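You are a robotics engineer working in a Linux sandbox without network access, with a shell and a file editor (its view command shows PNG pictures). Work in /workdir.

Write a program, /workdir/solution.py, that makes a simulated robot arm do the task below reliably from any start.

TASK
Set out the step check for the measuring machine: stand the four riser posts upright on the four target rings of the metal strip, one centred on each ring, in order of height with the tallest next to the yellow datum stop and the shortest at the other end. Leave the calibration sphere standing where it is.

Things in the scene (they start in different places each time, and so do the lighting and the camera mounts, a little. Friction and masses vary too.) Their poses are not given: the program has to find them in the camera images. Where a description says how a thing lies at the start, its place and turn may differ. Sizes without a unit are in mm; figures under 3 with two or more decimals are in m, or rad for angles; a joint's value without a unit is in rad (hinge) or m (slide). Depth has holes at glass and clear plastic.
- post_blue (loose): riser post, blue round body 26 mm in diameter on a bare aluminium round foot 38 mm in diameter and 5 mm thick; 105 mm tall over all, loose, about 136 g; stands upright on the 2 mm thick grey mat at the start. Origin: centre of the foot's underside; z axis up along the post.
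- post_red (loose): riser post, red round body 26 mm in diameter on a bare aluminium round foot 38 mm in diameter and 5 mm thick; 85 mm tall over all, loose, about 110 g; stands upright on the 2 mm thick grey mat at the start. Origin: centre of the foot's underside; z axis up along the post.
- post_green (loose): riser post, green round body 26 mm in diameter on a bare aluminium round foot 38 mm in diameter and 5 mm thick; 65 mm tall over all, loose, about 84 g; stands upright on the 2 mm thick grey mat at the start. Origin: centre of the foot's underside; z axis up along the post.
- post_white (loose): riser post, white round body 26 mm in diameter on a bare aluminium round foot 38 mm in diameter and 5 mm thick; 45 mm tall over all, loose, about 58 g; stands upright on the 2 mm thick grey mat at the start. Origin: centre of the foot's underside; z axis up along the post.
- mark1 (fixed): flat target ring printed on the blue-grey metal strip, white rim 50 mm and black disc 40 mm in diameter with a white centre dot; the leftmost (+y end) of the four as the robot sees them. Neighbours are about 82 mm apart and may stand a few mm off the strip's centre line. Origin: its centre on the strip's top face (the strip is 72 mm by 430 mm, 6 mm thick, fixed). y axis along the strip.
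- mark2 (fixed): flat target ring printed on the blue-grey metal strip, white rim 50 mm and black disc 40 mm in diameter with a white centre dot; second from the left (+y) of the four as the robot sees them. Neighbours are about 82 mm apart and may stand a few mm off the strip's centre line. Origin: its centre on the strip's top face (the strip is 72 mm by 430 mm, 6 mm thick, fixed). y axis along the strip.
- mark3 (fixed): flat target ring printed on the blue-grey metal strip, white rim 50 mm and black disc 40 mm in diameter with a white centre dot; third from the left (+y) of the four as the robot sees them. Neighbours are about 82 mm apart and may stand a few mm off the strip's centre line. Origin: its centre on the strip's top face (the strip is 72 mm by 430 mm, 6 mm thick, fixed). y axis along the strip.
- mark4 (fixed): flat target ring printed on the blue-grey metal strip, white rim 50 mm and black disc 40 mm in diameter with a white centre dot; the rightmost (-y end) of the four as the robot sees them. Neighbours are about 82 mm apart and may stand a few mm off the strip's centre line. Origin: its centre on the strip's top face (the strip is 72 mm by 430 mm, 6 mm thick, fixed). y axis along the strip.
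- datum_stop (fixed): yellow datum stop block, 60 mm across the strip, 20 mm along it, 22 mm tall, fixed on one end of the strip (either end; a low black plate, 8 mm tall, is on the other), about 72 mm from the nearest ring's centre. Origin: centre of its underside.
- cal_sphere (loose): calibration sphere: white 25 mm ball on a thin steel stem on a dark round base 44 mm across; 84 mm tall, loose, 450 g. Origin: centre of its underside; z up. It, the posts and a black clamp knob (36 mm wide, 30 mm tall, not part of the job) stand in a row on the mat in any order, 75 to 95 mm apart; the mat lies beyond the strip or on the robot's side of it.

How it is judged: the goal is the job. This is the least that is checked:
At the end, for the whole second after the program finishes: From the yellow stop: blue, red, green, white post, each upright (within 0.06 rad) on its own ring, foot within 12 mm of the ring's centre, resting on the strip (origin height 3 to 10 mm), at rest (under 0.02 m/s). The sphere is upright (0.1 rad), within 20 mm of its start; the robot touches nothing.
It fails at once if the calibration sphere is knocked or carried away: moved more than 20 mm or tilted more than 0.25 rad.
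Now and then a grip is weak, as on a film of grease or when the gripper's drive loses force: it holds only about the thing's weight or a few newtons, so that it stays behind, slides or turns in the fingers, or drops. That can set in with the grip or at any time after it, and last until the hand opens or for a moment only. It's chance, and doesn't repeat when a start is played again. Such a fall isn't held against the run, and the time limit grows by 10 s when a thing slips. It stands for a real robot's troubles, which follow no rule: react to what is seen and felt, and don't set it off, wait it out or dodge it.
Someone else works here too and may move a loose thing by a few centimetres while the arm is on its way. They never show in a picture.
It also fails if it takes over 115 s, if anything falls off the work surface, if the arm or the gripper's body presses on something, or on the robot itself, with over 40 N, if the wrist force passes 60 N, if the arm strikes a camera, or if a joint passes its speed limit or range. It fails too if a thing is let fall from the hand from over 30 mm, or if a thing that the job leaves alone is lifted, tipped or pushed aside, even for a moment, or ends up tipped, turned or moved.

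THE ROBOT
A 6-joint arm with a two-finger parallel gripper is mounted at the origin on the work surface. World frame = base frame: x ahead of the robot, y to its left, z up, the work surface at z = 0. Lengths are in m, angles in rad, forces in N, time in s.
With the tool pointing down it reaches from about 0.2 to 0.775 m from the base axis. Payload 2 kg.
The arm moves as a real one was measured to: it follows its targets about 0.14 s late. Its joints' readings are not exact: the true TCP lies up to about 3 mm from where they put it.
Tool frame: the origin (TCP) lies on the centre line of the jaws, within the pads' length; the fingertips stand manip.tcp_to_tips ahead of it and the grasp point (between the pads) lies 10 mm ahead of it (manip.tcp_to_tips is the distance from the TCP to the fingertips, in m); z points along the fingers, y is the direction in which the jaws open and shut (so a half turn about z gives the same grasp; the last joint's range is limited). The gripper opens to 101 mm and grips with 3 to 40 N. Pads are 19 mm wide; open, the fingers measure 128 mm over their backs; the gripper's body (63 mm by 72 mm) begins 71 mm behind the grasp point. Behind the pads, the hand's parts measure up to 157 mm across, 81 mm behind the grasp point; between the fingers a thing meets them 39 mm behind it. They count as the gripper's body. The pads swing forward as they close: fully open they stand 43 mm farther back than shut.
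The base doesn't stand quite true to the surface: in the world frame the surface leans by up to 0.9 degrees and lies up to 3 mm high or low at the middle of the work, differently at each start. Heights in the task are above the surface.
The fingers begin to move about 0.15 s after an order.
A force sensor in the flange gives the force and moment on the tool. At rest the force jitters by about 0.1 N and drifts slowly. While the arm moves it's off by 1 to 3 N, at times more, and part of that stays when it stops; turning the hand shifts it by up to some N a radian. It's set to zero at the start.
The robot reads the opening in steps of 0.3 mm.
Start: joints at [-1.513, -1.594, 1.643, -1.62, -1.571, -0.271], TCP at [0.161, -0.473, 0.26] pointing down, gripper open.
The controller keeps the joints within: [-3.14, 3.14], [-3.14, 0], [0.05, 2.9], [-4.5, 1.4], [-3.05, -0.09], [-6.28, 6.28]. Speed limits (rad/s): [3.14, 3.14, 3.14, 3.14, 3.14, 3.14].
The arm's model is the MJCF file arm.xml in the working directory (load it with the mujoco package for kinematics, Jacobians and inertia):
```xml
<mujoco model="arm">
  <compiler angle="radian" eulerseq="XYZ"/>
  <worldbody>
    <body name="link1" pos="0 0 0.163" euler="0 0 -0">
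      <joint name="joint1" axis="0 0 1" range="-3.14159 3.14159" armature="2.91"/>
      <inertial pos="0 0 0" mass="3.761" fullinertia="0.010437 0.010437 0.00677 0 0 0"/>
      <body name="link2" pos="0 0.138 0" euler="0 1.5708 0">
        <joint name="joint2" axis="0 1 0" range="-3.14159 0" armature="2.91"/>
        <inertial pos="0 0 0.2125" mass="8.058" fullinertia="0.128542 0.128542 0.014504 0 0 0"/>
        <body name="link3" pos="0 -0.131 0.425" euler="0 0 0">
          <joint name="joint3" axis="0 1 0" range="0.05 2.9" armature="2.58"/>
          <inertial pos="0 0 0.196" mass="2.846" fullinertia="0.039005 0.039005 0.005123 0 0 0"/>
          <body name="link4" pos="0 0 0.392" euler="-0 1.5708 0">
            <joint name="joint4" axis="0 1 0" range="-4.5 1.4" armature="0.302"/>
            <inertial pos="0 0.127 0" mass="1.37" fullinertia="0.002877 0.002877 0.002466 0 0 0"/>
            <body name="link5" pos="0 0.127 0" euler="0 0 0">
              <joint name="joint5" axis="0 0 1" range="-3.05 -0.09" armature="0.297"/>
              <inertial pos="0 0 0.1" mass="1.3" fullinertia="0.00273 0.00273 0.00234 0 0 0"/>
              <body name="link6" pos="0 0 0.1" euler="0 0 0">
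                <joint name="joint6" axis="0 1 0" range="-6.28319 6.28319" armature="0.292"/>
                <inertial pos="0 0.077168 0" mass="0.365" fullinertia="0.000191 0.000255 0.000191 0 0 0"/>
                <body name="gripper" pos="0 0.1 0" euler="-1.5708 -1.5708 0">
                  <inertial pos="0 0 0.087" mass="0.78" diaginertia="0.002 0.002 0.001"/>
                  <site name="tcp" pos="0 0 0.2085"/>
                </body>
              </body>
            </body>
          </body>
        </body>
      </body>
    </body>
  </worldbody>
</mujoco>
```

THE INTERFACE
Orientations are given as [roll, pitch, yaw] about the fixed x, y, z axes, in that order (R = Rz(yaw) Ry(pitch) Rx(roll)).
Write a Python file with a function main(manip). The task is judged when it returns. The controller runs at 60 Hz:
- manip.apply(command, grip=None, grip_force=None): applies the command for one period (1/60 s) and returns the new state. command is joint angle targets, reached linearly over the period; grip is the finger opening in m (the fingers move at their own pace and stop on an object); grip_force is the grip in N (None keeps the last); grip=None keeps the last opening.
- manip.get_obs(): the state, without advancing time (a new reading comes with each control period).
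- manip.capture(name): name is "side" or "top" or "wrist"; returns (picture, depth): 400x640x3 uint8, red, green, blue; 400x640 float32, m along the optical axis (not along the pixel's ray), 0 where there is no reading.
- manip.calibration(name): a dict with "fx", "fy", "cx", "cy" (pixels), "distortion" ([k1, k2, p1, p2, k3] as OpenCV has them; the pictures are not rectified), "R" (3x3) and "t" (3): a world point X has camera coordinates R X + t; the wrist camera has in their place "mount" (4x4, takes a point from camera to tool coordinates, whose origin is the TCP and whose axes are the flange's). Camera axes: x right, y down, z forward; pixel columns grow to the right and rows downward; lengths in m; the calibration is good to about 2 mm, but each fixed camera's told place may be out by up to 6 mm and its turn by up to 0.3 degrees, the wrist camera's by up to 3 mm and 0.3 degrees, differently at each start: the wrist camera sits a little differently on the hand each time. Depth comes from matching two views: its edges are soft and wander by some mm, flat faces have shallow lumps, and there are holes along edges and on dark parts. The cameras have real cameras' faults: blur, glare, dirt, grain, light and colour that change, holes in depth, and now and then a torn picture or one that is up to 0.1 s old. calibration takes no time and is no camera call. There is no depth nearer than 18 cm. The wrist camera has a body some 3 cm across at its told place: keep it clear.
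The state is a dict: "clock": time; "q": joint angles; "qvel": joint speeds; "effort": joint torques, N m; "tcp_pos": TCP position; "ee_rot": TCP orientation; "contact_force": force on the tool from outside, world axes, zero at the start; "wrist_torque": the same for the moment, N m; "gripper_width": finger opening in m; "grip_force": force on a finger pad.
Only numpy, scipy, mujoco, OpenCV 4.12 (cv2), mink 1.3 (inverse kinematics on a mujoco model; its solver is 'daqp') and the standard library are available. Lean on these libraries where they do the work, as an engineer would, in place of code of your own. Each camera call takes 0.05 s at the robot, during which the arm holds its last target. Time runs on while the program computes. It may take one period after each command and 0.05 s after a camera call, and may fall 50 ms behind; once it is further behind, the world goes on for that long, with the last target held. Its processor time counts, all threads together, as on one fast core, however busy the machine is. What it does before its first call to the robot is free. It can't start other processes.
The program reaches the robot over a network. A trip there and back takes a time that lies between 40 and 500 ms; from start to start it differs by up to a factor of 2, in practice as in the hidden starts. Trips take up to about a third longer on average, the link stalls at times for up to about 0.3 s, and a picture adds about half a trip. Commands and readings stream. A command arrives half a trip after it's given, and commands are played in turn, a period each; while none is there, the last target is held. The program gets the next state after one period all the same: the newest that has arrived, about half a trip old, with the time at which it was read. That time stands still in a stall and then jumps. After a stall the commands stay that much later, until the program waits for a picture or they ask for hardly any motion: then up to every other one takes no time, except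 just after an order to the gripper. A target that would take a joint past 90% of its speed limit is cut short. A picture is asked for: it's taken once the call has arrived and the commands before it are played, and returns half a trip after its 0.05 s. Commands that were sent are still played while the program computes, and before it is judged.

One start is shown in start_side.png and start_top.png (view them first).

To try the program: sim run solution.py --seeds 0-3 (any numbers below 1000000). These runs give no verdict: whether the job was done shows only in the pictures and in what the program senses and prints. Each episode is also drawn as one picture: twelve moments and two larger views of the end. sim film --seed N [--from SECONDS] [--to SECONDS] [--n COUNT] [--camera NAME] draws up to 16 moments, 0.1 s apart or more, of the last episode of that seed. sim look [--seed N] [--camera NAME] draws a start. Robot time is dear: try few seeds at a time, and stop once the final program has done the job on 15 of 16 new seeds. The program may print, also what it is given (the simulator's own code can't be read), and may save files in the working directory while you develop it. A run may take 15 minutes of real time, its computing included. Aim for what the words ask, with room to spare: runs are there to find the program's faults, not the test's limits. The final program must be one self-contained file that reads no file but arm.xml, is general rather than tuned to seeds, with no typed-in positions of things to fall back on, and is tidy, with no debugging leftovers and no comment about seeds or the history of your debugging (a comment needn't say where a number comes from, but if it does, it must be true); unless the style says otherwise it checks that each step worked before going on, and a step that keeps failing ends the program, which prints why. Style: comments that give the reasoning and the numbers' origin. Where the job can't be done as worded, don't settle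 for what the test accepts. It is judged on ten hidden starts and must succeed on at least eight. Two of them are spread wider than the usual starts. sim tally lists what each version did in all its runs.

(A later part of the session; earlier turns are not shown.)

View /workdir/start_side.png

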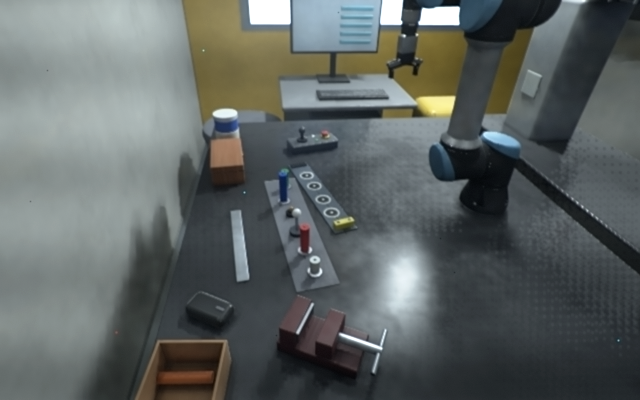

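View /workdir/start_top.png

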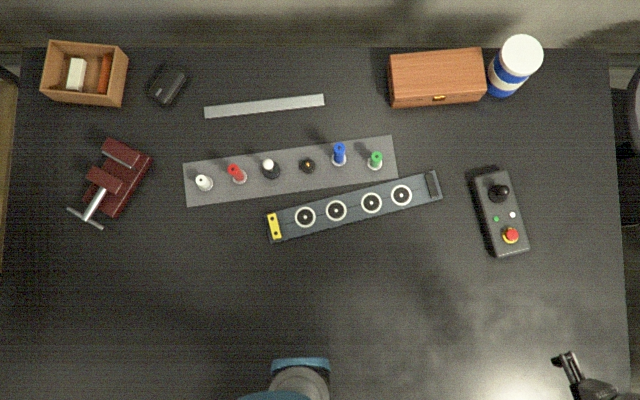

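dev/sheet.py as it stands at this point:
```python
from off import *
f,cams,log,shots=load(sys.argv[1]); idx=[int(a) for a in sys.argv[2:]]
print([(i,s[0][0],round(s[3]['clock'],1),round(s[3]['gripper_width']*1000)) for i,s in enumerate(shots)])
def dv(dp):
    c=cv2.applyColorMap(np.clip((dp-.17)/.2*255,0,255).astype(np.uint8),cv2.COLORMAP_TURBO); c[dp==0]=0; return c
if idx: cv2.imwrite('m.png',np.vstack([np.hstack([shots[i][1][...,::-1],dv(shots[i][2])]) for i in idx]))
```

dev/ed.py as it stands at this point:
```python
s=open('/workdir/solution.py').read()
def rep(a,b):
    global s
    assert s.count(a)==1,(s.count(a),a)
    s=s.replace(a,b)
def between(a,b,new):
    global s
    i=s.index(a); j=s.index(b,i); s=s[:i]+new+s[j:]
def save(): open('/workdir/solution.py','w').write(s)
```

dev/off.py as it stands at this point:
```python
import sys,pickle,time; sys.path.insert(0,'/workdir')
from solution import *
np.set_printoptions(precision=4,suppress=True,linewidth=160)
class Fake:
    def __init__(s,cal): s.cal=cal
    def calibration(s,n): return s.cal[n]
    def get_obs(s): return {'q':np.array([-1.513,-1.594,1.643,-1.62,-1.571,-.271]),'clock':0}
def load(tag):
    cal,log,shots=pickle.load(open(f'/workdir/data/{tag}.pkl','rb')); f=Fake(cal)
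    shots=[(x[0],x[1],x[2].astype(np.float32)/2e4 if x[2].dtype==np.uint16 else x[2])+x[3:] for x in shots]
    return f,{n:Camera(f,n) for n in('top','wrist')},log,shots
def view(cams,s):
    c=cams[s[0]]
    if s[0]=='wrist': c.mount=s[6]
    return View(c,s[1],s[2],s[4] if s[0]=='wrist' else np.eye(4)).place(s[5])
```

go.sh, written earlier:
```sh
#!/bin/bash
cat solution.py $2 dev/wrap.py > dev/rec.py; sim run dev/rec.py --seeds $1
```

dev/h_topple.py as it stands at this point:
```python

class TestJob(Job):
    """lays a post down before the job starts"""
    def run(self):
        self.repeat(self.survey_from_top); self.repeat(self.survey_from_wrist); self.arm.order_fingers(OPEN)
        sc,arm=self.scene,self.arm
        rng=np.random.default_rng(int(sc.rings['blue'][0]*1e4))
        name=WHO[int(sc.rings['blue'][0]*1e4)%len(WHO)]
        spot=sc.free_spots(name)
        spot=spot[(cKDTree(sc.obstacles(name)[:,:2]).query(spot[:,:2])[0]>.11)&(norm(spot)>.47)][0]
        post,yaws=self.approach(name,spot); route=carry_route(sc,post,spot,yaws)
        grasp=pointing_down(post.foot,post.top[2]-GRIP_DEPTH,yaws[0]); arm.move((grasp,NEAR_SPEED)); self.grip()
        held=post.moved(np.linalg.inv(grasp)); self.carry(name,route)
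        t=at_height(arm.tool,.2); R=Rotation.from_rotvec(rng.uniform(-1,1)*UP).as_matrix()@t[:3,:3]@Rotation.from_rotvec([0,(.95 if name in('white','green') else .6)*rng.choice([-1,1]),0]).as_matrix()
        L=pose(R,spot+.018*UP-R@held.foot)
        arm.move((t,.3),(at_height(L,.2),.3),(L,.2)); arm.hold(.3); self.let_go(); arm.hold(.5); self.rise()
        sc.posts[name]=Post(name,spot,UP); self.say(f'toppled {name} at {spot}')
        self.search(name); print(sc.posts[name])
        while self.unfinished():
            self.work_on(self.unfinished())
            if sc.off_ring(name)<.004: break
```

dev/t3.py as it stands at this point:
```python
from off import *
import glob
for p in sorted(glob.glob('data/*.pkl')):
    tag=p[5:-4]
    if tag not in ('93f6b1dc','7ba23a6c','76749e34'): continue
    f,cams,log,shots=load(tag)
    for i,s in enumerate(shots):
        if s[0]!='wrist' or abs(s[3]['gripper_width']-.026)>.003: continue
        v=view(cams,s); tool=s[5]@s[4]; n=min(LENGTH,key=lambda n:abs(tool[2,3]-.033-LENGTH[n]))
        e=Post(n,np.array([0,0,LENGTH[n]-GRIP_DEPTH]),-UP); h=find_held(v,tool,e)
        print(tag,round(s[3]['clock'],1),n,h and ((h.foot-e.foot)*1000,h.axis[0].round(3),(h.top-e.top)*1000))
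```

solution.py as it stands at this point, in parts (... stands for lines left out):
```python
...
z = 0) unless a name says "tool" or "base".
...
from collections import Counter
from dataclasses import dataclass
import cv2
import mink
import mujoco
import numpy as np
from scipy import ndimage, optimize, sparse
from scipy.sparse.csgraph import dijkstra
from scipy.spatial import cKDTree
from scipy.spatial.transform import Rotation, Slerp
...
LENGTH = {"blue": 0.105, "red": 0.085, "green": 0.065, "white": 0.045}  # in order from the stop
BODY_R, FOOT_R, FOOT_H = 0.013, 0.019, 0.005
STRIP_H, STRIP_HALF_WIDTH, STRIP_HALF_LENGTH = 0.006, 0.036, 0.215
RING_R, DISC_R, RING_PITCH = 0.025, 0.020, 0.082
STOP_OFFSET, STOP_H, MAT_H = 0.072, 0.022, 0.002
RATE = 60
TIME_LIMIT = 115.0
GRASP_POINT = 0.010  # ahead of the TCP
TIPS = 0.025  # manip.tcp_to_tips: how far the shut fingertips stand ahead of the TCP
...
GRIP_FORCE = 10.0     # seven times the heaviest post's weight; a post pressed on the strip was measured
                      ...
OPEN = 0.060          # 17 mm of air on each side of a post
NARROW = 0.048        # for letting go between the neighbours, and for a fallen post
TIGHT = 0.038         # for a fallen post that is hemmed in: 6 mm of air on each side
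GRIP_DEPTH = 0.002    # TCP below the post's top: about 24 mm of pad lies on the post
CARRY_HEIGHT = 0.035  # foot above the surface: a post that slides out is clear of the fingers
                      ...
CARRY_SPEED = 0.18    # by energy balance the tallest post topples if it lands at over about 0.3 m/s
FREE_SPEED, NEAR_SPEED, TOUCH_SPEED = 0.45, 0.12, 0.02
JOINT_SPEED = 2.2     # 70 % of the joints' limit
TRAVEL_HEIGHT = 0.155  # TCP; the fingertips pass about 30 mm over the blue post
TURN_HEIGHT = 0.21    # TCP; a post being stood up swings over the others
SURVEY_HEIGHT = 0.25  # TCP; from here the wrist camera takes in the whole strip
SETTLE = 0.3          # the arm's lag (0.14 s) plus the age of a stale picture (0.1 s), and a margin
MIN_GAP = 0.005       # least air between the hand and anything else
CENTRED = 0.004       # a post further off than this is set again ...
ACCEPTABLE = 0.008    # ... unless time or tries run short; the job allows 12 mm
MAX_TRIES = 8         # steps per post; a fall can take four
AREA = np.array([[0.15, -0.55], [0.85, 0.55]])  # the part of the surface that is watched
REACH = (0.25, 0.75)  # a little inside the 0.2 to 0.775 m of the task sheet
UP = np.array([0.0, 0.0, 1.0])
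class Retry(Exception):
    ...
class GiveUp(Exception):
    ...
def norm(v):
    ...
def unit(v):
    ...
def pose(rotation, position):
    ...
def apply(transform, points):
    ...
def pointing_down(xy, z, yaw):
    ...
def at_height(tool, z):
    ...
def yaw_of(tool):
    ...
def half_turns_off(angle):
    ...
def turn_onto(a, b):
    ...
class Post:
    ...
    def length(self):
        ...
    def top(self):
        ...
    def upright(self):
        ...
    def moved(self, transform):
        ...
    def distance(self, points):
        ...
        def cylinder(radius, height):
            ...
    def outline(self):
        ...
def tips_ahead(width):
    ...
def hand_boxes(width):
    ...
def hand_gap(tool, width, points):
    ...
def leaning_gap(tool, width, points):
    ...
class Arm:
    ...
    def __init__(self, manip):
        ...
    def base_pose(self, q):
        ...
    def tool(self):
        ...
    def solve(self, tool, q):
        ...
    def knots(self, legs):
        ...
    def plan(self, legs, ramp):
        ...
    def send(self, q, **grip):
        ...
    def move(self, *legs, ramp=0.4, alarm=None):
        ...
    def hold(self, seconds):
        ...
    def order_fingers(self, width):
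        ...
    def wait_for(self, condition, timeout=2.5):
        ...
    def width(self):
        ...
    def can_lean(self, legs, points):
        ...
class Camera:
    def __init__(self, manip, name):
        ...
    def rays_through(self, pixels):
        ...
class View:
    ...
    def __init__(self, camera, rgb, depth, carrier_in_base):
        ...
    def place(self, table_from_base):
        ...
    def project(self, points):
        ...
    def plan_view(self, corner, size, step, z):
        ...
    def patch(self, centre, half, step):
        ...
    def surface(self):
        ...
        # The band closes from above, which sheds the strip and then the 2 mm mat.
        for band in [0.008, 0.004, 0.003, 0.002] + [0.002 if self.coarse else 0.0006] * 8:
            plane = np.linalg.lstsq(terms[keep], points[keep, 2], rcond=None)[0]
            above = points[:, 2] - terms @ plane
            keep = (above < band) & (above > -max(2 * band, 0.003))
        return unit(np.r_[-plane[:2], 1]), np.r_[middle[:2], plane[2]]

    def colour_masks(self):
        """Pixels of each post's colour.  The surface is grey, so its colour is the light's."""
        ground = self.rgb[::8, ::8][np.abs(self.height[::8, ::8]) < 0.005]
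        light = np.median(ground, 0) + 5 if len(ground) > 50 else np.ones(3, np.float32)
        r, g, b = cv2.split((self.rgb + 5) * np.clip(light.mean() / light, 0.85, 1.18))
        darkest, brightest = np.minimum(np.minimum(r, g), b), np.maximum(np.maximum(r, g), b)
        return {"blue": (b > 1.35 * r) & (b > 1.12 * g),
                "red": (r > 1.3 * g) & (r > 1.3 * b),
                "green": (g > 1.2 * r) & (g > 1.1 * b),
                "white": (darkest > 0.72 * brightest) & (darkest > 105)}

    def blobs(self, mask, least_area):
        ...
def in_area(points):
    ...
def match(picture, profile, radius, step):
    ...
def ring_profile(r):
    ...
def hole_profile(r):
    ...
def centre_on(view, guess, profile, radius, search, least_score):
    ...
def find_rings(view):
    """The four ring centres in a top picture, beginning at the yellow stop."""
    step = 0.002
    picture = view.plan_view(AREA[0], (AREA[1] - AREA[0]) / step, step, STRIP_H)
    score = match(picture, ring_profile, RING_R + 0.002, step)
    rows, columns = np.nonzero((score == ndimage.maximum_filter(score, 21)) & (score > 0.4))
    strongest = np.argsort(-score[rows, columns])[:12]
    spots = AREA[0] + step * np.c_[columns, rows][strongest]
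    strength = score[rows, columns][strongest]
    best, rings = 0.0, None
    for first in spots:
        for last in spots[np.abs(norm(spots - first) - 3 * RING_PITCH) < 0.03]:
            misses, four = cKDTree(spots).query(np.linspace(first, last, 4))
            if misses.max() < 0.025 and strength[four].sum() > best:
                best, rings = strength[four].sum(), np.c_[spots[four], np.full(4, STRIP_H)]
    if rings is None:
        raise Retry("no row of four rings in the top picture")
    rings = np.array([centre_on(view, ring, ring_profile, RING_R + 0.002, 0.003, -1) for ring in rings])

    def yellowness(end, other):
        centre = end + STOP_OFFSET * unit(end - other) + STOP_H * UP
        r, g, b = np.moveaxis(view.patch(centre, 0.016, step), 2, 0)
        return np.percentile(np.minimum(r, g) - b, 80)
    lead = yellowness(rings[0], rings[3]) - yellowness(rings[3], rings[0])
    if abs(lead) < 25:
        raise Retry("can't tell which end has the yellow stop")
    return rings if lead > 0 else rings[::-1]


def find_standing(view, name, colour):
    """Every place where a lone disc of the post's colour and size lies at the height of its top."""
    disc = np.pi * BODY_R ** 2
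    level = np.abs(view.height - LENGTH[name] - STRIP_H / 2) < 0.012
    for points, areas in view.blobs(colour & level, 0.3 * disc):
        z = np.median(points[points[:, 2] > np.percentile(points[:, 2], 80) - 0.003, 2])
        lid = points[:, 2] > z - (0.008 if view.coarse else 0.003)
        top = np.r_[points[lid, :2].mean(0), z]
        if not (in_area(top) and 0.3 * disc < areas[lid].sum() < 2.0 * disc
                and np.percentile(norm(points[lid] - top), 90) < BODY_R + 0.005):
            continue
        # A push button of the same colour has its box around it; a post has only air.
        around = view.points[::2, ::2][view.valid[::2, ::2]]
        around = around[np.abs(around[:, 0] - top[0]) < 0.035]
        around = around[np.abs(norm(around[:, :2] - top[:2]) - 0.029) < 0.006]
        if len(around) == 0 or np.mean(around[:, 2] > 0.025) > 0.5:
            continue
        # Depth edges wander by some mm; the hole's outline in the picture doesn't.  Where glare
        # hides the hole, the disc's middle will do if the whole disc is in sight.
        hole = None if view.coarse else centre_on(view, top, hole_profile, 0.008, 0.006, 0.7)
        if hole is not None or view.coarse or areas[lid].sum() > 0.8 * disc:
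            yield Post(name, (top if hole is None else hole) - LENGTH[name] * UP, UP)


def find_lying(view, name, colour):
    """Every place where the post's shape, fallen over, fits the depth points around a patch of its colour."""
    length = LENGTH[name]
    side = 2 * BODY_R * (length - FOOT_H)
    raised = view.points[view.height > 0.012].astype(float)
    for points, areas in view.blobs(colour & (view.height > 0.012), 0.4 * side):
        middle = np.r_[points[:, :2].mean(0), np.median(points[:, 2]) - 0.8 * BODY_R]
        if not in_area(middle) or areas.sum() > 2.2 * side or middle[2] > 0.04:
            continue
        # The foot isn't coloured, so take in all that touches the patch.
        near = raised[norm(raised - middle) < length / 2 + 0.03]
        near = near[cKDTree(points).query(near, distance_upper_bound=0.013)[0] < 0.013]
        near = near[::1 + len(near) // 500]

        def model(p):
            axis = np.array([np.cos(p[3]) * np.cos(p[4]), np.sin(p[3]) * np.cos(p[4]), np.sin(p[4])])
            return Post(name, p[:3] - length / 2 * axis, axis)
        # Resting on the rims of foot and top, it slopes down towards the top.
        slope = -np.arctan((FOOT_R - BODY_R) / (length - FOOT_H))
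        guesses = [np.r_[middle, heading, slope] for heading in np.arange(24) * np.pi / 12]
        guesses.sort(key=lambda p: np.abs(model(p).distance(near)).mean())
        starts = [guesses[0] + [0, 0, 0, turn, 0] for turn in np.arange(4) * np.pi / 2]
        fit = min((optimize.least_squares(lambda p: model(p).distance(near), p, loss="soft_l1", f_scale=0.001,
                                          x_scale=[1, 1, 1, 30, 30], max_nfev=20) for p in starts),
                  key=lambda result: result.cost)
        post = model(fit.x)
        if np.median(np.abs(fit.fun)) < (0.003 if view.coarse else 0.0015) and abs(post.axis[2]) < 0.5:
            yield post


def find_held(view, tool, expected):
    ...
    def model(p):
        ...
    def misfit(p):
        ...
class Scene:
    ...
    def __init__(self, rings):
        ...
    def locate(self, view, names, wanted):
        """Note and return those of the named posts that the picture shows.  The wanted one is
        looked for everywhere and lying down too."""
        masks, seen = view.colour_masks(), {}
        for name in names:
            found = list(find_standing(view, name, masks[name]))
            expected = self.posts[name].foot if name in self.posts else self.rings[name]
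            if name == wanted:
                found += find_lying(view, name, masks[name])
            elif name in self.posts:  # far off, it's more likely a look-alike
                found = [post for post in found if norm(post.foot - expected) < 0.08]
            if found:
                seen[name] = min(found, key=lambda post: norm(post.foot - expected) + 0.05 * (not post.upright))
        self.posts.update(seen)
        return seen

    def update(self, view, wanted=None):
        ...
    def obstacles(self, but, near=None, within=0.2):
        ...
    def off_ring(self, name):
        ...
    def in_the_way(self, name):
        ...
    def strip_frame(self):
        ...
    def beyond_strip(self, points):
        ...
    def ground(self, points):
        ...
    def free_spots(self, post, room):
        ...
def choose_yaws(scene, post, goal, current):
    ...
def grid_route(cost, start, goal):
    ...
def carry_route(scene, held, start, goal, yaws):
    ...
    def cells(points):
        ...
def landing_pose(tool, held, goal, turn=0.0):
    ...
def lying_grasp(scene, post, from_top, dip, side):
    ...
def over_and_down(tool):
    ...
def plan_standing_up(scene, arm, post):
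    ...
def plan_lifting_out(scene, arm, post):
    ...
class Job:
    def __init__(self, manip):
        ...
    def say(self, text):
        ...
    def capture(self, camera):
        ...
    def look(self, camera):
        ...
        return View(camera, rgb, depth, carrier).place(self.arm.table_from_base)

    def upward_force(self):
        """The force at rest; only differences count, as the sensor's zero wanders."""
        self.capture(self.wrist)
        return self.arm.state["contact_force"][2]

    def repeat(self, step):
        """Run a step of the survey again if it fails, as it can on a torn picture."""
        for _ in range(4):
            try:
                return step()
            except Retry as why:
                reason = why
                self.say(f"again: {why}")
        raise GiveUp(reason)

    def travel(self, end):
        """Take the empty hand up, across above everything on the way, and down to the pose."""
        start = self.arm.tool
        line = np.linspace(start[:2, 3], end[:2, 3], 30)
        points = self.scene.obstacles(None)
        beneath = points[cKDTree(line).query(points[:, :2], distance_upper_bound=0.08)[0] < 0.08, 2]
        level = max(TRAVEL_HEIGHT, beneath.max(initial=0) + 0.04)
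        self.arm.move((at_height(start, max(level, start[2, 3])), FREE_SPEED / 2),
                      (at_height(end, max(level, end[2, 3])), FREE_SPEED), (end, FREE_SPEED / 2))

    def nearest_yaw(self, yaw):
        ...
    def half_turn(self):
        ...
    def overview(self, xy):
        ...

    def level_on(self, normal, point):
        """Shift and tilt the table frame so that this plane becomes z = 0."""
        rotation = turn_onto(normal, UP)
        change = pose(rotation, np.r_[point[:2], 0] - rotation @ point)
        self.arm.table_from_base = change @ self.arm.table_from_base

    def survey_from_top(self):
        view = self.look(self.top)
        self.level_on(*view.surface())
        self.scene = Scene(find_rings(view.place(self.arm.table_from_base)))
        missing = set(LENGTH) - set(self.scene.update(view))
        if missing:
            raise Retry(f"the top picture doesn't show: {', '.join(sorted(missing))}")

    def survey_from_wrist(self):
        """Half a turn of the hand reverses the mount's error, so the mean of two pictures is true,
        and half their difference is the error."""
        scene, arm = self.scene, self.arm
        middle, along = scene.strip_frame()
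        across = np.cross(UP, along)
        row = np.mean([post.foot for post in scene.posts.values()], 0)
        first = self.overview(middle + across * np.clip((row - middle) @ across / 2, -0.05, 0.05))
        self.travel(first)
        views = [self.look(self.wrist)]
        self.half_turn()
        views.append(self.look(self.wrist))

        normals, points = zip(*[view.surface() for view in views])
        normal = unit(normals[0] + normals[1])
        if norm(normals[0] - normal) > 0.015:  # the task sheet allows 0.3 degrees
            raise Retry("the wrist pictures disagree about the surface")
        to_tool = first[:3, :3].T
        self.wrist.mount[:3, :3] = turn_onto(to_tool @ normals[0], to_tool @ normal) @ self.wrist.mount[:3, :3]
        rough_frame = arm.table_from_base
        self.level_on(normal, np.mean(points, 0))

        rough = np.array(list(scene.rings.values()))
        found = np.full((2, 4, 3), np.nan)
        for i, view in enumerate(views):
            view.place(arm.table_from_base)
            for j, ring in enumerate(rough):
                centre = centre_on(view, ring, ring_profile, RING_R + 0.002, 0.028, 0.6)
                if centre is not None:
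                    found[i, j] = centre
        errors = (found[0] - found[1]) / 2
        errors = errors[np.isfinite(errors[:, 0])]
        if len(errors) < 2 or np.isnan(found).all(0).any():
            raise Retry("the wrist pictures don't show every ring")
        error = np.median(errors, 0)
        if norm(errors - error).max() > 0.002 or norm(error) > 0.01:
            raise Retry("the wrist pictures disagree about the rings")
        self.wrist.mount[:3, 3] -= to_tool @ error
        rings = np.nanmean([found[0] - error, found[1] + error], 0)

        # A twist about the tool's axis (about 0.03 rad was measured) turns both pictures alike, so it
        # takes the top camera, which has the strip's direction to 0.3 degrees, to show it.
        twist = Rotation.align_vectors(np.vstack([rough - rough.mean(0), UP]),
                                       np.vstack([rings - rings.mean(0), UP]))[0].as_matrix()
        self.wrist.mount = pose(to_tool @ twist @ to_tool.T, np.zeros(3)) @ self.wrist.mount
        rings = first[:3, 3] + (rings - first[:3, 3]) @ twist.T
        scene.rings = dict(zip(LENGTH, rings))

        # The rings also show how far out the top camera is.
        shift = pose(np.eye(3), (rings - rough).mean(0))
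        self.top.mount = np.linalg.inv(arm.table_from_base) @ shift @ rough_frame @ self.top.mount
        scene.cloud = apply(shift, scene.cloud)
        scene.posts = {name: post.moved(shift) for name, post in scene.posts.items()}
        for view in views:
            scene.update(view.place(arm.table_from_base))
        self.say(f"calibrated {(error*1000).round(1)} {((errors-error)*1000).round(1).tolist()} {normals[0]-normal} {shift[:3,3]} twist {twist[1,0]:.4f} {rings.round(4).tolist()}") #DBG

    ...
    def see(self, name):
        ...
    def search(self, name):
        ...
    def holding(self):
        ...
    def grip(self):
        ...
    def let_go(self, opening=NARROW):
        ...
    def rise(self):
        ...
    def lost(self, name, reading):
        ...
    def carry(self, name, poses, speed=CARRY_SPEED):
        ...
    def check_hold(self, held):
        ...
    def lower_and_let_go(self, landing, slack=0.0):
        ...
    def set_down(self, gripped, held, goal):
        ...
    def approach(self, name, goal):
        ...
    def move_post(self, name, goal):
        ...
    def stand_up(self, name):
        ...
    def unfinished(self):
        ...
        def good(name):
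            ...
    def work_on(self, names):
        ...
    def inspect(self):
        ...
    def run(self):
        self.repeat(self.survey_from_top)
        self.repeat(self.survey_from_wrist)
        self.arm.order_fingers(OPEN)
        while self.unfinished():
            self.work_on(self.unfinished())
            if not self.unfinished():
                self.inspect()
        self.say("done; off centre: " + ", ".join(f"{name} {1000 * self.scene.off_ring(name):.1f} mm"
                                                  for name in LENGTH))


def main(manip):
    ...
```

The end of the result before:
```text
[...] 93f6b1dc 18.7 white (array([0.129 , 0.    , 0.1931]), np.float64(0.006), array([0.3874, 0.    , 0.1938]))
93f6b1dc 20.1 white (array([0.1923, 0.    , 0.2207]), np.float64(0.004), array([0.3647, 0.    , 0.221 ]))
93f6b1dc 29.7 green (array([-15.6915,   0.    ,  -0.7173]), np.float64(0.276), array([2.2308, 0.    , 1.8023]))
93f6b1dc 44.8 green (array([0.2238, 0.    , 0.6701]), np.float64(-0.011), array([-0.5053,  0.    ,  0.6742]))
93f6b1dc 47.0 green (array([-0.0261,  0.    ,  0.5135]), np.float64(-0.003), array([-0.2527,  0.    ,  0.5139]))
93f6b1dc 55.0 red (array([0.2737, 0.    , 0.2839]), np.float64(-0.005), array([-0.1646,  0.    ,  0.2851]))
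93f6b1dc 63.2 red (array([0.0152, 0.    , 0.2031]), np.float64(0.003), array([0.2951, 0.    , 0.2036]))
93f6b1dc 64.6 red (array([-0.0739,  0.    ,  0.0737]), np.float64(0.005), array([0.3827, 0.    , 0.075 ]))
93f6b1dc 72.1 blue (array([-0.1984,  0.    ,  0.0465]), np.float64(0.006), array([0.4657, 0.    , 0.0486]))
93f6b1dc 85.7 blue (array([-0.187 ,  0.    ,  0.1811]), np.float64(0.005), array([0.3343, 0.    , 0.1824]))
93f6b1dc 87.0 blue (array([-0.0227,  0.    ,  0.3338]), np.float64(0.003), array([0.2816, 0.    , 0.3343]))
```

```bash
cd /workdir; rm -f data/17bf3903.pkl data/d89c6552.pkl
sed -i 's/spot=sc.free_spots(name)/spot=sc.free_spots(sc.posts[name],.11)/; s/route=carry_route(sc,post,spot,yaws)/route=carry_route(sc,Post(name,UP*(post.length-.002),-UP),post.foot,spot,yaws)/' dev/h_topple.py
sed -i 's/self.work_on(self.unfinished())/self.work_on([name])/' dev/h_topple.py
(cat dev/h_topple.py; cat <<'EOF'
WHO=['red']
_p=plan_standing_up; _c=[0]
def plan_standing_up(*a):
    _c[0]+=1
    return None if _c[0]==1 else _p(*a)
EOF
) > dev/h.py; dev/go.sh 11 dev/h.py
cat > dev/h_edge.py <<'EOF'

class TestJob(Job):
    """first placing of white and blue: let go with the foot across the strip's edge"""
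    done=set()
    def move_post(self,name,goal):
        if name in('white','blue') and name not in self.done:
            self.done.add(name); m,a=self.scene.strip_frame(); c=np.cross(UP,a)
            goal=goal-c*((goal-m)@c)+c*(.040 if name=='white' else -.039)
        Job.move_post(self,name,goal)
EOF
dev/go.sh 12 dev/h_edge.py
```

```text
seed 11: ran (53.82 s, 0.58 s of it while the program computed)
  peaks (forces smoothed over 0.04 s; joint_speed as a share of its limit): {'wrist_N': 26.08, 'joint_speed': 0.69}
  printed:
      0.4 s  again: the top picture doesn't show: blue, green
      5.1 s  calibrated [-3.5  0.5  0. ] [[0.3, -0.2, 0.0], [0.0, 0.0, 0.0], [0.0, -0.0, 0.0], [0.0, 0.0, 0.0]] [3.04946709e-03 4.68972776e-03 2.41588321e-06] [ 7.88446840e-03 -2.01114099e-04  5.20417043e-18] twist -0.0238 [[0.4261, -0.1708, 0.006], [0.4438, -0.0879, 0.006], [0.4516, -0.0116, 0.006], [0.4701, 0.0705, 0.006]]
      6.4 s  saw red [ 0.5361 -0.1219  0.0017] moved [ 0.  -0.2 -0.2]
      7.4 s  saw red [ 0.5358 -0.1224  0.0017] moved [-0.4 -0.6 -0. ]
     15.0 s  toppled red at [ 0.33  -0.36   0.001]
    Post(name='red', foot=array([ 0.34499899, -0.37282006,  0.01916549]), axis=array([ 0.82313646, -0.56256233, -0.07726571]))
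     18.0 s  lying [ 0.345  -0.3725  0.0186] [ 0.814 -0.576 -0.072]
     24.3 s  next 0.001 force -0.3 grip 10.5
     24.9 s  next 0.002 force 2.6 grip 10.8
     25.5 s  next 0.003 force 14.5 grip 11.8
     27.0 s  red laid in the open
     29.0 s  lying [ 0.2956 -0.3353  0.0188] [ 0.81  -0.582 -0.071]
     35.7 s  held [-0.8 -0.   0.4] [ 0.014 -0.     0.024] F 11.5
     36.9 s  next 0.001 force 26.7 grip 13.2
     38.2 s  red stood up again
     39.6 s  saw red [ 3.016e-01 -3.309e-01  2.000e-04] moved [ 1.6 -0.9 -0.8]
     41.0 s  red: it doesn't stand where it did
     43.8 s  saw red [ 3.017e-01 -3.307e-01  2.000e-04] moved [-0.  -0.1 -0.1]
     44.8 s  saw red [ 0.3018 -0.3306  0.0004] moved [0.1 0.1 0.2]
     47.1 s  held [-0.6  0.   0.3] [-0.001  0.     0.   ] F 9.8
     47.1 s  level 0.035 n 20 yaws [-10. -10.]
     49.6 s  held [-0.4  0.   0.4] [-0.004  0.     0.   ] F 9.8
     50.7 s  next 0.001 force 5.0 grip 10.2
     52.4 s  red set, 0.1 mm off its ring's centre
    saved d327af89
seed 11 drawn, picture: /workdir/pics/film_14_11.png
1 run
seed 12: ran (67.62 s, 0.62 s of it while the program computed)
  peaks (forces smoothed over 0.04 s; joint_speed as a share of its limit): {'wrist_N': 11.18, 'joint_speed': 0.7}
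  printed:
      5.1 s  calibrated [0.1 0.1 0. ] [[-0.1, -0.1, 0.0], [-0.1, -0.1, 0.0], [0.1, 0.1, 0.0], [0.1, 0.1, 0.0]] [ 2.46103337e-03 -8.15338296e-04 -8.83697385e-06] [ 1.23482380e-03 -3.38694805e-03  5.20417043e-18] twist -0.0278 [[0.546, 0.1953, 0.006], [0.5538, 0.1161, 0.006], [0.5824, 0.037, 0.006], [0.5993, -0.038, 0.006]]
      6.4 s  saw white [0.428  0.1981 0.002 ] moved [-0.5 -0.7  0.2]
      7.7 s  saw white [0.428  0.1982 0.0019] moved [-0.1  0.2 -0. ]
     10.1 s  held [0. 0. 0.] [0.002 0.    0.   ] F 10.0
     10.1 s  level 0.035 n 21 yaws [-107. -107.]
     12.8 s  held [ 0.3 -0.   0.2] [-0.007 -0.     0.   ] F 10.0
     14.0 s  next 0.001 force 0.9 grip 10.0
     14.6 s  next 0.002 force 2.8 grip 10.4
     15.2 s  next 0.003 force 3.0 grip 10.8
     17.1 s  white set, 46.7 mm off its ring's centre
     18.0 s  saw white [ 0.6451 -0.0276  0.0026] moved [ 0.2  0.4 -0.3]
     19.3 s  saw white [ 0.6447 -0.0282  0.0029] moved [-0.4 -0.6  0.2]
     21.7 s  held [4.6 0.  0.5] [-0.102  0.     0.005] F 8.6
     21.7 s  level 0.037 n 5 yaws [-107. -107.]
     22.9 s  held [-1.   0.  -2.7] [ 0.061  0.    -0.004] F 8.6
     24.0 s  next 0.001 force 10.0 grip 8.0
     25.9 s  white set, 1.5 mm off its ring's centre
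     27.1 s  saw green [ 0.4838 -0.1414  0.0023] moved [ 0.5 -1.3  0.6]
     28.2 s  saw green [ 0.4838 -0.1408  0.0023] moved [0.  0.7 0. ]
     30.6 s  held [-0.4  0.   0.2] [0.012 0.    0.   ] F 9.9
     30.6 s  level 0.035 n 14 yaws [-92. -92.]
     32.8 s  held [-0.1  0.   0.4] [-0.002  0.     0.   ] F 9.9
     33.9 s  next 0.001 force 1.6 grip 10.0
     34.5 s  next 0.002 force 12.1 grip 11.0
     36.3 s  green set, 0.7 mm off its ring's centre
     37.5 s  saw red [0.4323 0.1134 0.0021] moved [ 0.1 -0.4  0.4]
     38.6 s  saw red [0.4325 0.1134 0.0021] moved [ 0.2 -0.  -0.1]
     40.9 s  held [-0.3  0.   0.1] [ 0.008 -0.     0.   ] F 10.1
     40.9 s  level 0.035 n 10 yaws [-92. -92.]
     42.5 s  held [-0.1  0.  -0. ] [0.002 0.    0.   ] F 10.1
     43.6 s  next 0.001 force -0.6 grip 10.1
     44.2 s  next 0.002 force 9.4 grip 11.0
     45.9 s  red set, 0.6 mm off its ring's centre
     47.2 s  saw blue [ 0.4556 -0.0599  0.0023] moved [ 0.7 -0.7  0.6]
     48.1 s  saw blue [ 0.4556 -0.0598  0.0023] moved [-0.   0.2 -0.1]
     50.5 s  held [-0.6  0.   0.1] [ 0.01 -0.    0.  ] F 9.8
     50.5 s  level 0.035 n 18 yaws [-92. -92.]
     52.9 s  held [-0.7  0.  -0. ] [0.006 0.    0.   ] F 9.8
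     54.1 s  next 0.001 force 1.2 grip 9.8
     54.7 s  next 0.002 force 12.6 grip 10.9
     56.3 s  blue set, 41.1 mm off its ring's centre
     57.1 s  saw blue [0.5059 0.1862 0.0057] moved [-0.1  0.3 -0.1]
     58.1 s  saw blue [0.5062 0.186  0.0058] moved [ 0.2 -0.3  0.1]
     60.4 s  held [-0.7  0.   0.1] [ 0.006 -0.     0.   ] F 11.7
     60.4 s  level 0.035 n 4 yaws [-92. -92.]
     61.5 s  held [-0.5  0.   4.9] [0.002 0.    0.   ] F 11.7
     62.6 s  next 0.001 force 0.1 grip 11.7
     63.2 s  next 0.002 force 7.0 grip 12.3
     64.8 s  blue set, 0.6 mm off its ring's centre
     66.1 s  done; off centre: blue 1.1 mm, red 0.5 mm, green 0.9 mm, white 1.7 mm
    saved dc841d4a
seed 12 drawn, picture: /workdir/pics/film_15_12.png
1 run
```

```bash
cd /workdir; python3 dev/sheet.py d327af89 0 1 13 14
```

View /workdir/m.png

```text
[(0, 't', 0.4, 101), (1, 't', 0.8, 101), (2, 'w', 2.8, 101), (3, 'w', 5.1, 101), (4, 'w', 6.4, 60), (5, 'w', 7.4, 60), (6, 'w', 16.2, 60), (7, 'w', 17.5, 60), (8, 'w', 18.0, 60), (9, 'w', 28.6, 60), (10, 'w', 29.0, 60), (11, 'w', 35.7, 25), (12, 'w', 39.6, 60), (13, 'w', 40.6, 60), (14, 'w', 41.0, 60), (15, 'w', 42.7, 60), (16, 'w', 43.8, 60), (17, 'w', 44.8, 60), (18, 'w', 47.1, 25), (19, 'w', 49.6, 25), (20, 'w', 52.4, 60)]
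```

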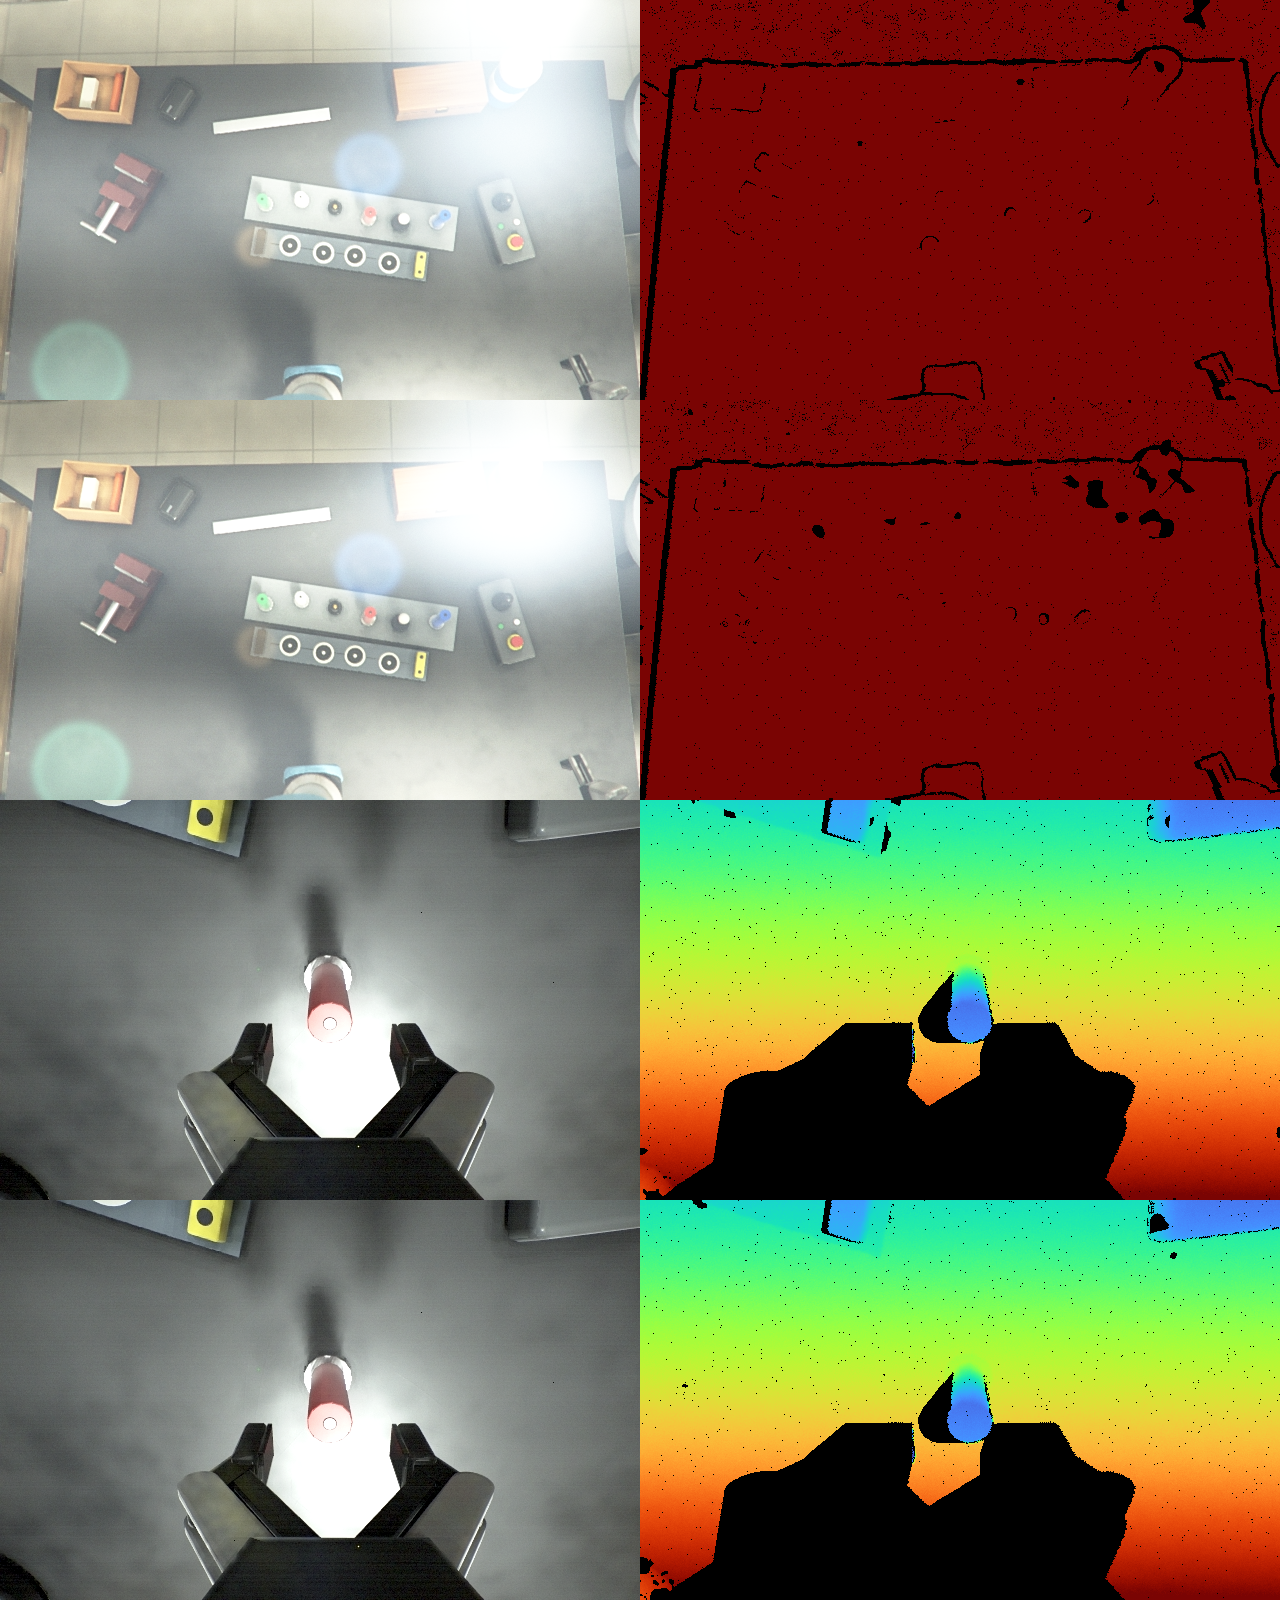

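```bash
cd /workdir; cp solution.py dev/prev.py; python3 - <<'EOF'
import sys; sys.path.insert(0,'dev')
from ed import *
between("    def colour_masks","    def blobs",'''    def colour_margins(self):
        """How surely each pixel has each post's colour; above 0 it counts.  Differences between channels
        survive a veil of glare better than ratios.  The surface is grey, so its colour is the light's."""
        ground = self.rgb[::8, ::8][np.abs(self.height[::8, ::8]) < 0.005]
        light = np.median(ground, 0) + 5 if len(ground) > 50 else np.ones(3, np.float32)
        r, g, b = cv2.split(self.rgb * np.clip(light.mean() / light, 0.85, 1.18))
        darkest, brightest = np.minimum(np.minimum(r, g), b), np.maximum(np.maximum(r, g), b)

        def lead(own, one, other):  # the second term keeps out mixed hues such as the stop's yellow
            return 0.95 * own - np.maximum(one, other) - np.abs(one - other) / 2 - 8
        return {"blue": lead(b, r, g), "red": lead(r, g, b), "green": lead(g, r, b),
                "white": np.minimum(darkest - 0.72 * brightest, darkest - 100)}

''')
between("def find_standing","def find_lying",'''def find_standing(view, name, colour):
    """Every lone disc of a post's size at the height of this post's top, as (post, colour margin).
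    Shape comes first because glare can bleach the top; the sides then still show the colour."""
    disc = np.pi * BODY_R ** 2
    level = np.abs(view.height - LENGTH[name] - STRIP_H / 2) < 0.012
    raised = view.height > 0.012
    all_points, margins = view.points[raised], colour[raised]
    # Colour parts the top from neighbours that touch it in the picture, where it can be had.
    for points, areas in [*view.blobs(level & (colour > 0), 0.3 * disc), *view.blobs(level, 0.3 * disc)]:
        z = np.median(points[points[:, 2] > np.percentile(points[:, 2], 80) - 0.003, 2])
        lid = points[:, 2] > z - (0.008 if view.coarse else 0.003)
        top = np.r_[points[lid, :2].mean(0), z]
        if not (in_area(top) and 0.3 * disc < areas[lid].sum() < 2.0 * disc
                and np.percentile(norm(points[lid] - top), 90) < BODY_R + 0.005):
            continue
        # A taller post goes on above this level, and a push button has its box around it.
        apart = norm(all_points[:, :2] - top[:2])
        own = apart < BODY_R + 0.003
        boxed = (np.abs(apart - 0.03) < 0.006) & (all_points[:, 2] > 0.025)
        box_area = (view.depth[raised][boxed] ** 2).sum() / view.camera.matrix[0, 0] ** 2
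        if np.mean(all_points[own, 2] > z + 0.01) > 0.1 or box_area > 0.4 * 2 * np.pi * 0.03 * 0.012:
            continue
        # Depth edges wander by some mm; the hole's outline in the picture doesn't.  Where glare hides
        # the hole, the disc's middle will do if it's whole and flat, which the sphere's ball is not.
        hole = None if view.coarse else centre_on(view, top, hole_profile, 0.008, 0.006, 0.7)
        if hole is not None or view.coarse or areas[lid].sum() > 0.8 * disc:
            foot = (top if hole is None else hole) - LENGTH[name] * UP
            yield Post(name, foot, UP), np.percentile(margins[own], 80)


''')
rep("view.blobs(colour & (view.height > 0.012), 0.4 * side)","view.blobs((colour > 0) & (view.height > 0.012), 0.4 * side)")
between("        masks, seen = view.colour_masks(), {}","        self.posts.update(seen)",'''        colours, seen = view.colour_margins(), {}
        for name in names:
            standing = list(find_standing(view, name, colours[name]))
            if name not in self.posts:  # at first sight all four stand, so the best colour is the one
                if standing:
                    seen[name] = max(standing, key=lambda entry: entry[1])[0]
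                continue
            expected = self.posts[name].foot
            found = [post for post, margin in standing if margin > 0]
            if name != wanted:  # far off, it's more likely a look-alike
                found = [post for post in found if norm(post.foot - expected) < 0.08]
            elif not any(norm(post.foot - expected) < 0.08 for post in found):
                found += find_lying(view, name, colours[name])
            if found:
                seen[name] = min(found, key=lambda post: norm(post.foot - expected))
''')
rep('''    """The four ring centres in a top picture, beginning''','''    """The four ring centres in a picture of the whole strip, beginning''')
rep("no row of four rings in the top picture","no row of four rings in the picture")
between("    def repeat(self","    def travel",'''    def repeat(self, step):
        """Run a step of the survey again if it fails, as it can in glare or on a torn picture."""
        for attempt in range(5):
            try:
                return step(attempt)
            except Retry as why:
                reason = why
                self.say(f"again: {why}")
        raise GiveUp(reason)

''')
between("    def survey_from_top","        self.level_on(*view",'''    def rough_survey(self, attempt):
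        if attempt < 3:
            view = self.look(self.top)
        else:  # the top camera is dazzled, so the wrist camera looks from as high as the arm reaches well
            above = pointing_down([0.58, 0.1 * (attempt - 3.5)], 0.42, 0.0)
            self.arm.move((at_height(self.arm.tool, 0.42), FREE_SPEED), (above, FREE_SPEED))
            view = self.look(self.wrist)
''')
rep("the top picture doesn't show:","the picture doesn't show:")
rep("def survey_from_wrist(self):","def fine_survey(self, attempt):")
rep("""        first = self.overview(middle + across * np.clip((row - middle) @ across / 2, -0.05, 0.05))
""","""        # Towards the posts, to see them too; each new attempt from elsewhere, which moves the glare.
        first = self.overview(middle + across * np.clip((row - middle) @ across / 2, -0.05, 0.05)
                              + along * 0.03 * attempt * (-1) ** attempt)
""")
between("        errors = (found[0] - found[1]) / 2","        self.top.mount =",'''        errors = (found[0] - found[1]) / 2
        errors = errors[np.isfinite(errors[:, 0])]
        known = np.isfinite(found[..., 0]).any(0)
        if len(errors) < 2 or known.sum() < 3:
            raise Retry("the wrist pictures show too few rings")
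        error = np.median(errors, 0)
        if norm(errors - error).max() > 0.002 or norm(error) > 0.01:
            raise Retry("the wrist pictures disagree about the rings")
        self.wrist.mount[:3, 3] -= to_tool @ error
        fine = np.nanmean([found[0, known] - error, found[1, known] + error], 0)

        # A twist about the tool's axis (about 0.03 rad was measured) turns both pictures alike, so it
        # takes the top camera, which has the strip's direction to 0.3 degrees, to show it.
        twist = Rotation.align_vectors(np.vstack([rough[known] - rough[known].mean(0), UP]),
                                       np.vstack([fine - fine.mean(0), UP]))[0].as_matrix()
        self.wrist.mount = pose(to_tool @ twist @ to_tool.T, np.zeros(3)) @ self.wrist.mount
        fine = first[:3, 3] + (fine - first[:3, 3]) @ twist.T

        # The rings also show how far out the rough survey was.
        shift = pose(np.eye(3), (fine - rough[known]).mean(0))
        rings = apply(shift, rough)
        rings[known] = fine
        scene.rings = dict(zip(LENGTH, rings))
''')
rep("self.repeat(self.survey_from_top)\n        self.repeat(self.survey_from_wrist)","self.repeat(self.rough_survey)\n        self.repeat(self.fine_survey)")
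save()
EOF
sed -i 's/survey_from_top/rough_survey/; s/survey_from_wrist/fine_survey/' dev/h_topple.py
cat > dev/t4.py <<'EOF'
from off import *
import glob, prev
tot=Counter()
for p in sorted(glob.glob('data/*.pkl')):
    tag=p[5:-4]
    if tag=='survey_0': continue
    f,cams,log,shots=load(tag)
    for i,s in enumerate(shots):
        if s[3]['gripper_width']<.04: continue
        v=view(cams,s)
        if s[0]=='top':
            j=Job(f); v.place(np.eye(4)); j.level_on(*v.surface()); v.place(j.arm.table_from_base)
        t=time.process_time(); m=v.colour_margins(); new={n:list(find_standing(v,n,m[n])) for n in LENGTH}; tot['t']+=time.process_time()-t; tot['n']+=1
        if s[0]=='top': print(tag,i,{n:[(tuple(q.foot[:2].round(3).tolist()),int(c)) for q,c in new[n]] for n in LENGTH}); continue
        mk=prev.View.colour_masks(v)
        for n in LENGTH:
            old=list(prev.find_standing(v,n,mk[n])); g=[q for q,c in new[n] if c>0]
            if len(g)<len(new[n]): print('  nocolour',tag,i,n,[(q.foot,c) for q,c in new[n]])
            if old and not g: print('  LOST',tag,i,n,old[0].foot)
            if g and not old: print('  new',tag,i,n,[q.foot for q in g])
            if g and old: tot['both']+=1; d=max(norm(q.foot-old[0].foot) for q in g); (d>.0015) and print('  diff',tag,i,n,d)
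print(tot)
EOF
python3 dev/t4.py
```

```text
76749e34 0 {'blue': [((0.472, -0.163), 44), ((0.472, -0.163), 44)], 'red': [((0.484, 0.167), 108), ((0.484, 0.167), 108), ((0.475, -0.078), -14)], 'green': [((0.481, 0.086), 53), ((0.482, 0.17), -87), ((0.481, 0.086), 53), ((0.478, -0.081), -19)], 'white': [((0.471, 0.004), 64), ((0.471, 0.004), 64)]}
7ba23a6c 0 {'blue': [((0.638, 0.005), 55), ((0.638, 0.005), 55)], 'red': [((0.633, -0.079), 88), ((0.633, -0.079), 88)], 'green': [((0.638, -0.167), 36), ((0.633, 0.088), -18), ((0.638, -0.167), 36)], 'white': [((0.627, 0.172), 49), ((0.637, -0.166), -10), ((0.627, 0.172), 49)]}
  nocolour 7ba23a6c 14 white [(array([ 0.5742, -0.4076, -0.0054]), np.float32(-24.61789))]
af441d65 0 {'blue': [((0.521, -0.046), 43), ((0.521, -0.046), 43)], 'red': [((0.528, -0.213), 113), ((0.528, -0.213), 113), ((0.509, 0.117), -14)], 'green': [((0.505, 0.038), 39), ((0.529, -0.213), -79), ((0.505, 0.038), 39)], 'white': [((0.518, -0.131), 56), ((0.518, -0.131), 56), ((0.505, 0.037), 36)]}
  nocolour af441d65 2 green [(array([ 0.8059, -0.2052,  0.006 ]), np.float32(-79.32669))]
bdf78b5b 0 {'blue': [((0.524, -0.215), 44), ((0.524, -0.215), 44)], 'red': [((0.551, 0.114), 100), ((0.551, 0.114), 100), ((0.519, -0.124), -14)], 'green': [((0.552, 0.032), 35), ((0.549, 0.116), -93), ((0.552, 0.032), 35)], 'white': [((0.544, -0.053), 54), ((0.544, -0.053), 54)]}
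  diff bdf78b5b 28 white 0.4949640731184428
d327af89 0 {'blue': [((0.515, -0.287), 3), ((0.515, -0.287), 3)], 'red': [((0.527, -0.123), 41), ((0.527, -0.123), 41), ((0.515, -0.199), -15)], 'green': [((0.565, 0.131), 4), ((0.565, 0.13), 4), ((0.516, -0.2), -27)], 'white': [((0.577, 0.043), 61), ((0.577, 0.043), 61)]}
d327af89 1 {'blue': [((0.515, -0.287), 22), ((0.515, -0.287), 22)], 'red': [((0.529, -0.124), 66), ((0.529, -0.124), 66), ((0.512, -0.197), -13)], 'green': [((0.566, 0.132), 24), ((0.566, 0.132), 24), ((0.527, -0.122), -60)], 'white': [((0.571, 0.043), 63), ((0.571, 0.043), 63)]}
  new d327af89 5 white [array([0.5827, 0.0395, 0.0015])]
  new d327af89 13 red [array([ 0.3026, -0.3299,  0.0005])]
  new d327af89 14 red [array([ 0.3021, -0.3304,  0.0005]), array([ 0.3016, -0.3305,  0.0005])]
dc841d4a 0 {'blue': [((0.455, -0.056), 59), ((0.455, -0.056), 59)], 'red': [((0.434, 0.115), 93), ((0.479, -0.223), -19), ((0.434, 0.115), 93)], 'green': [((0.483, -0.134), 43), ((0.483, -0.133), 43)], 'white': [((0.428, 0.201), 48), ((0.428, 0.201), 48)]}
f06e81d9 0 {'blue': [((0.58, -0.103), 43), ((0.58, -0.103), 43)], 'red': [((0.4, 0.28), 99), ((0.508, 0.05), -13), ((0.4, 0.28), 99)], 'green': [((0.434, 0.201), 45), ((0.509, 0.05), -13), ((0.434, 0.201), 45), ((0.399, 0.277), -40)], 'white': [((0.475, 0.132), 66), ((0.475, 0.132), 66), ((0.434, 0.201), 16)]}
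  nocolour f06e81d9 2 white [(array([ 0.4725,  0.1318, -0.0009]), np.float32(66.88194)), (array([ 0.4724,  0.1318, -0.0009]), np.float32(66.88194)), (array([ 0.5762, -0.435 , -0.0012]), np.float32(-64.258064))]
Counter({'both': 325, 'n': 166, 't': 15.058671119999998})
```

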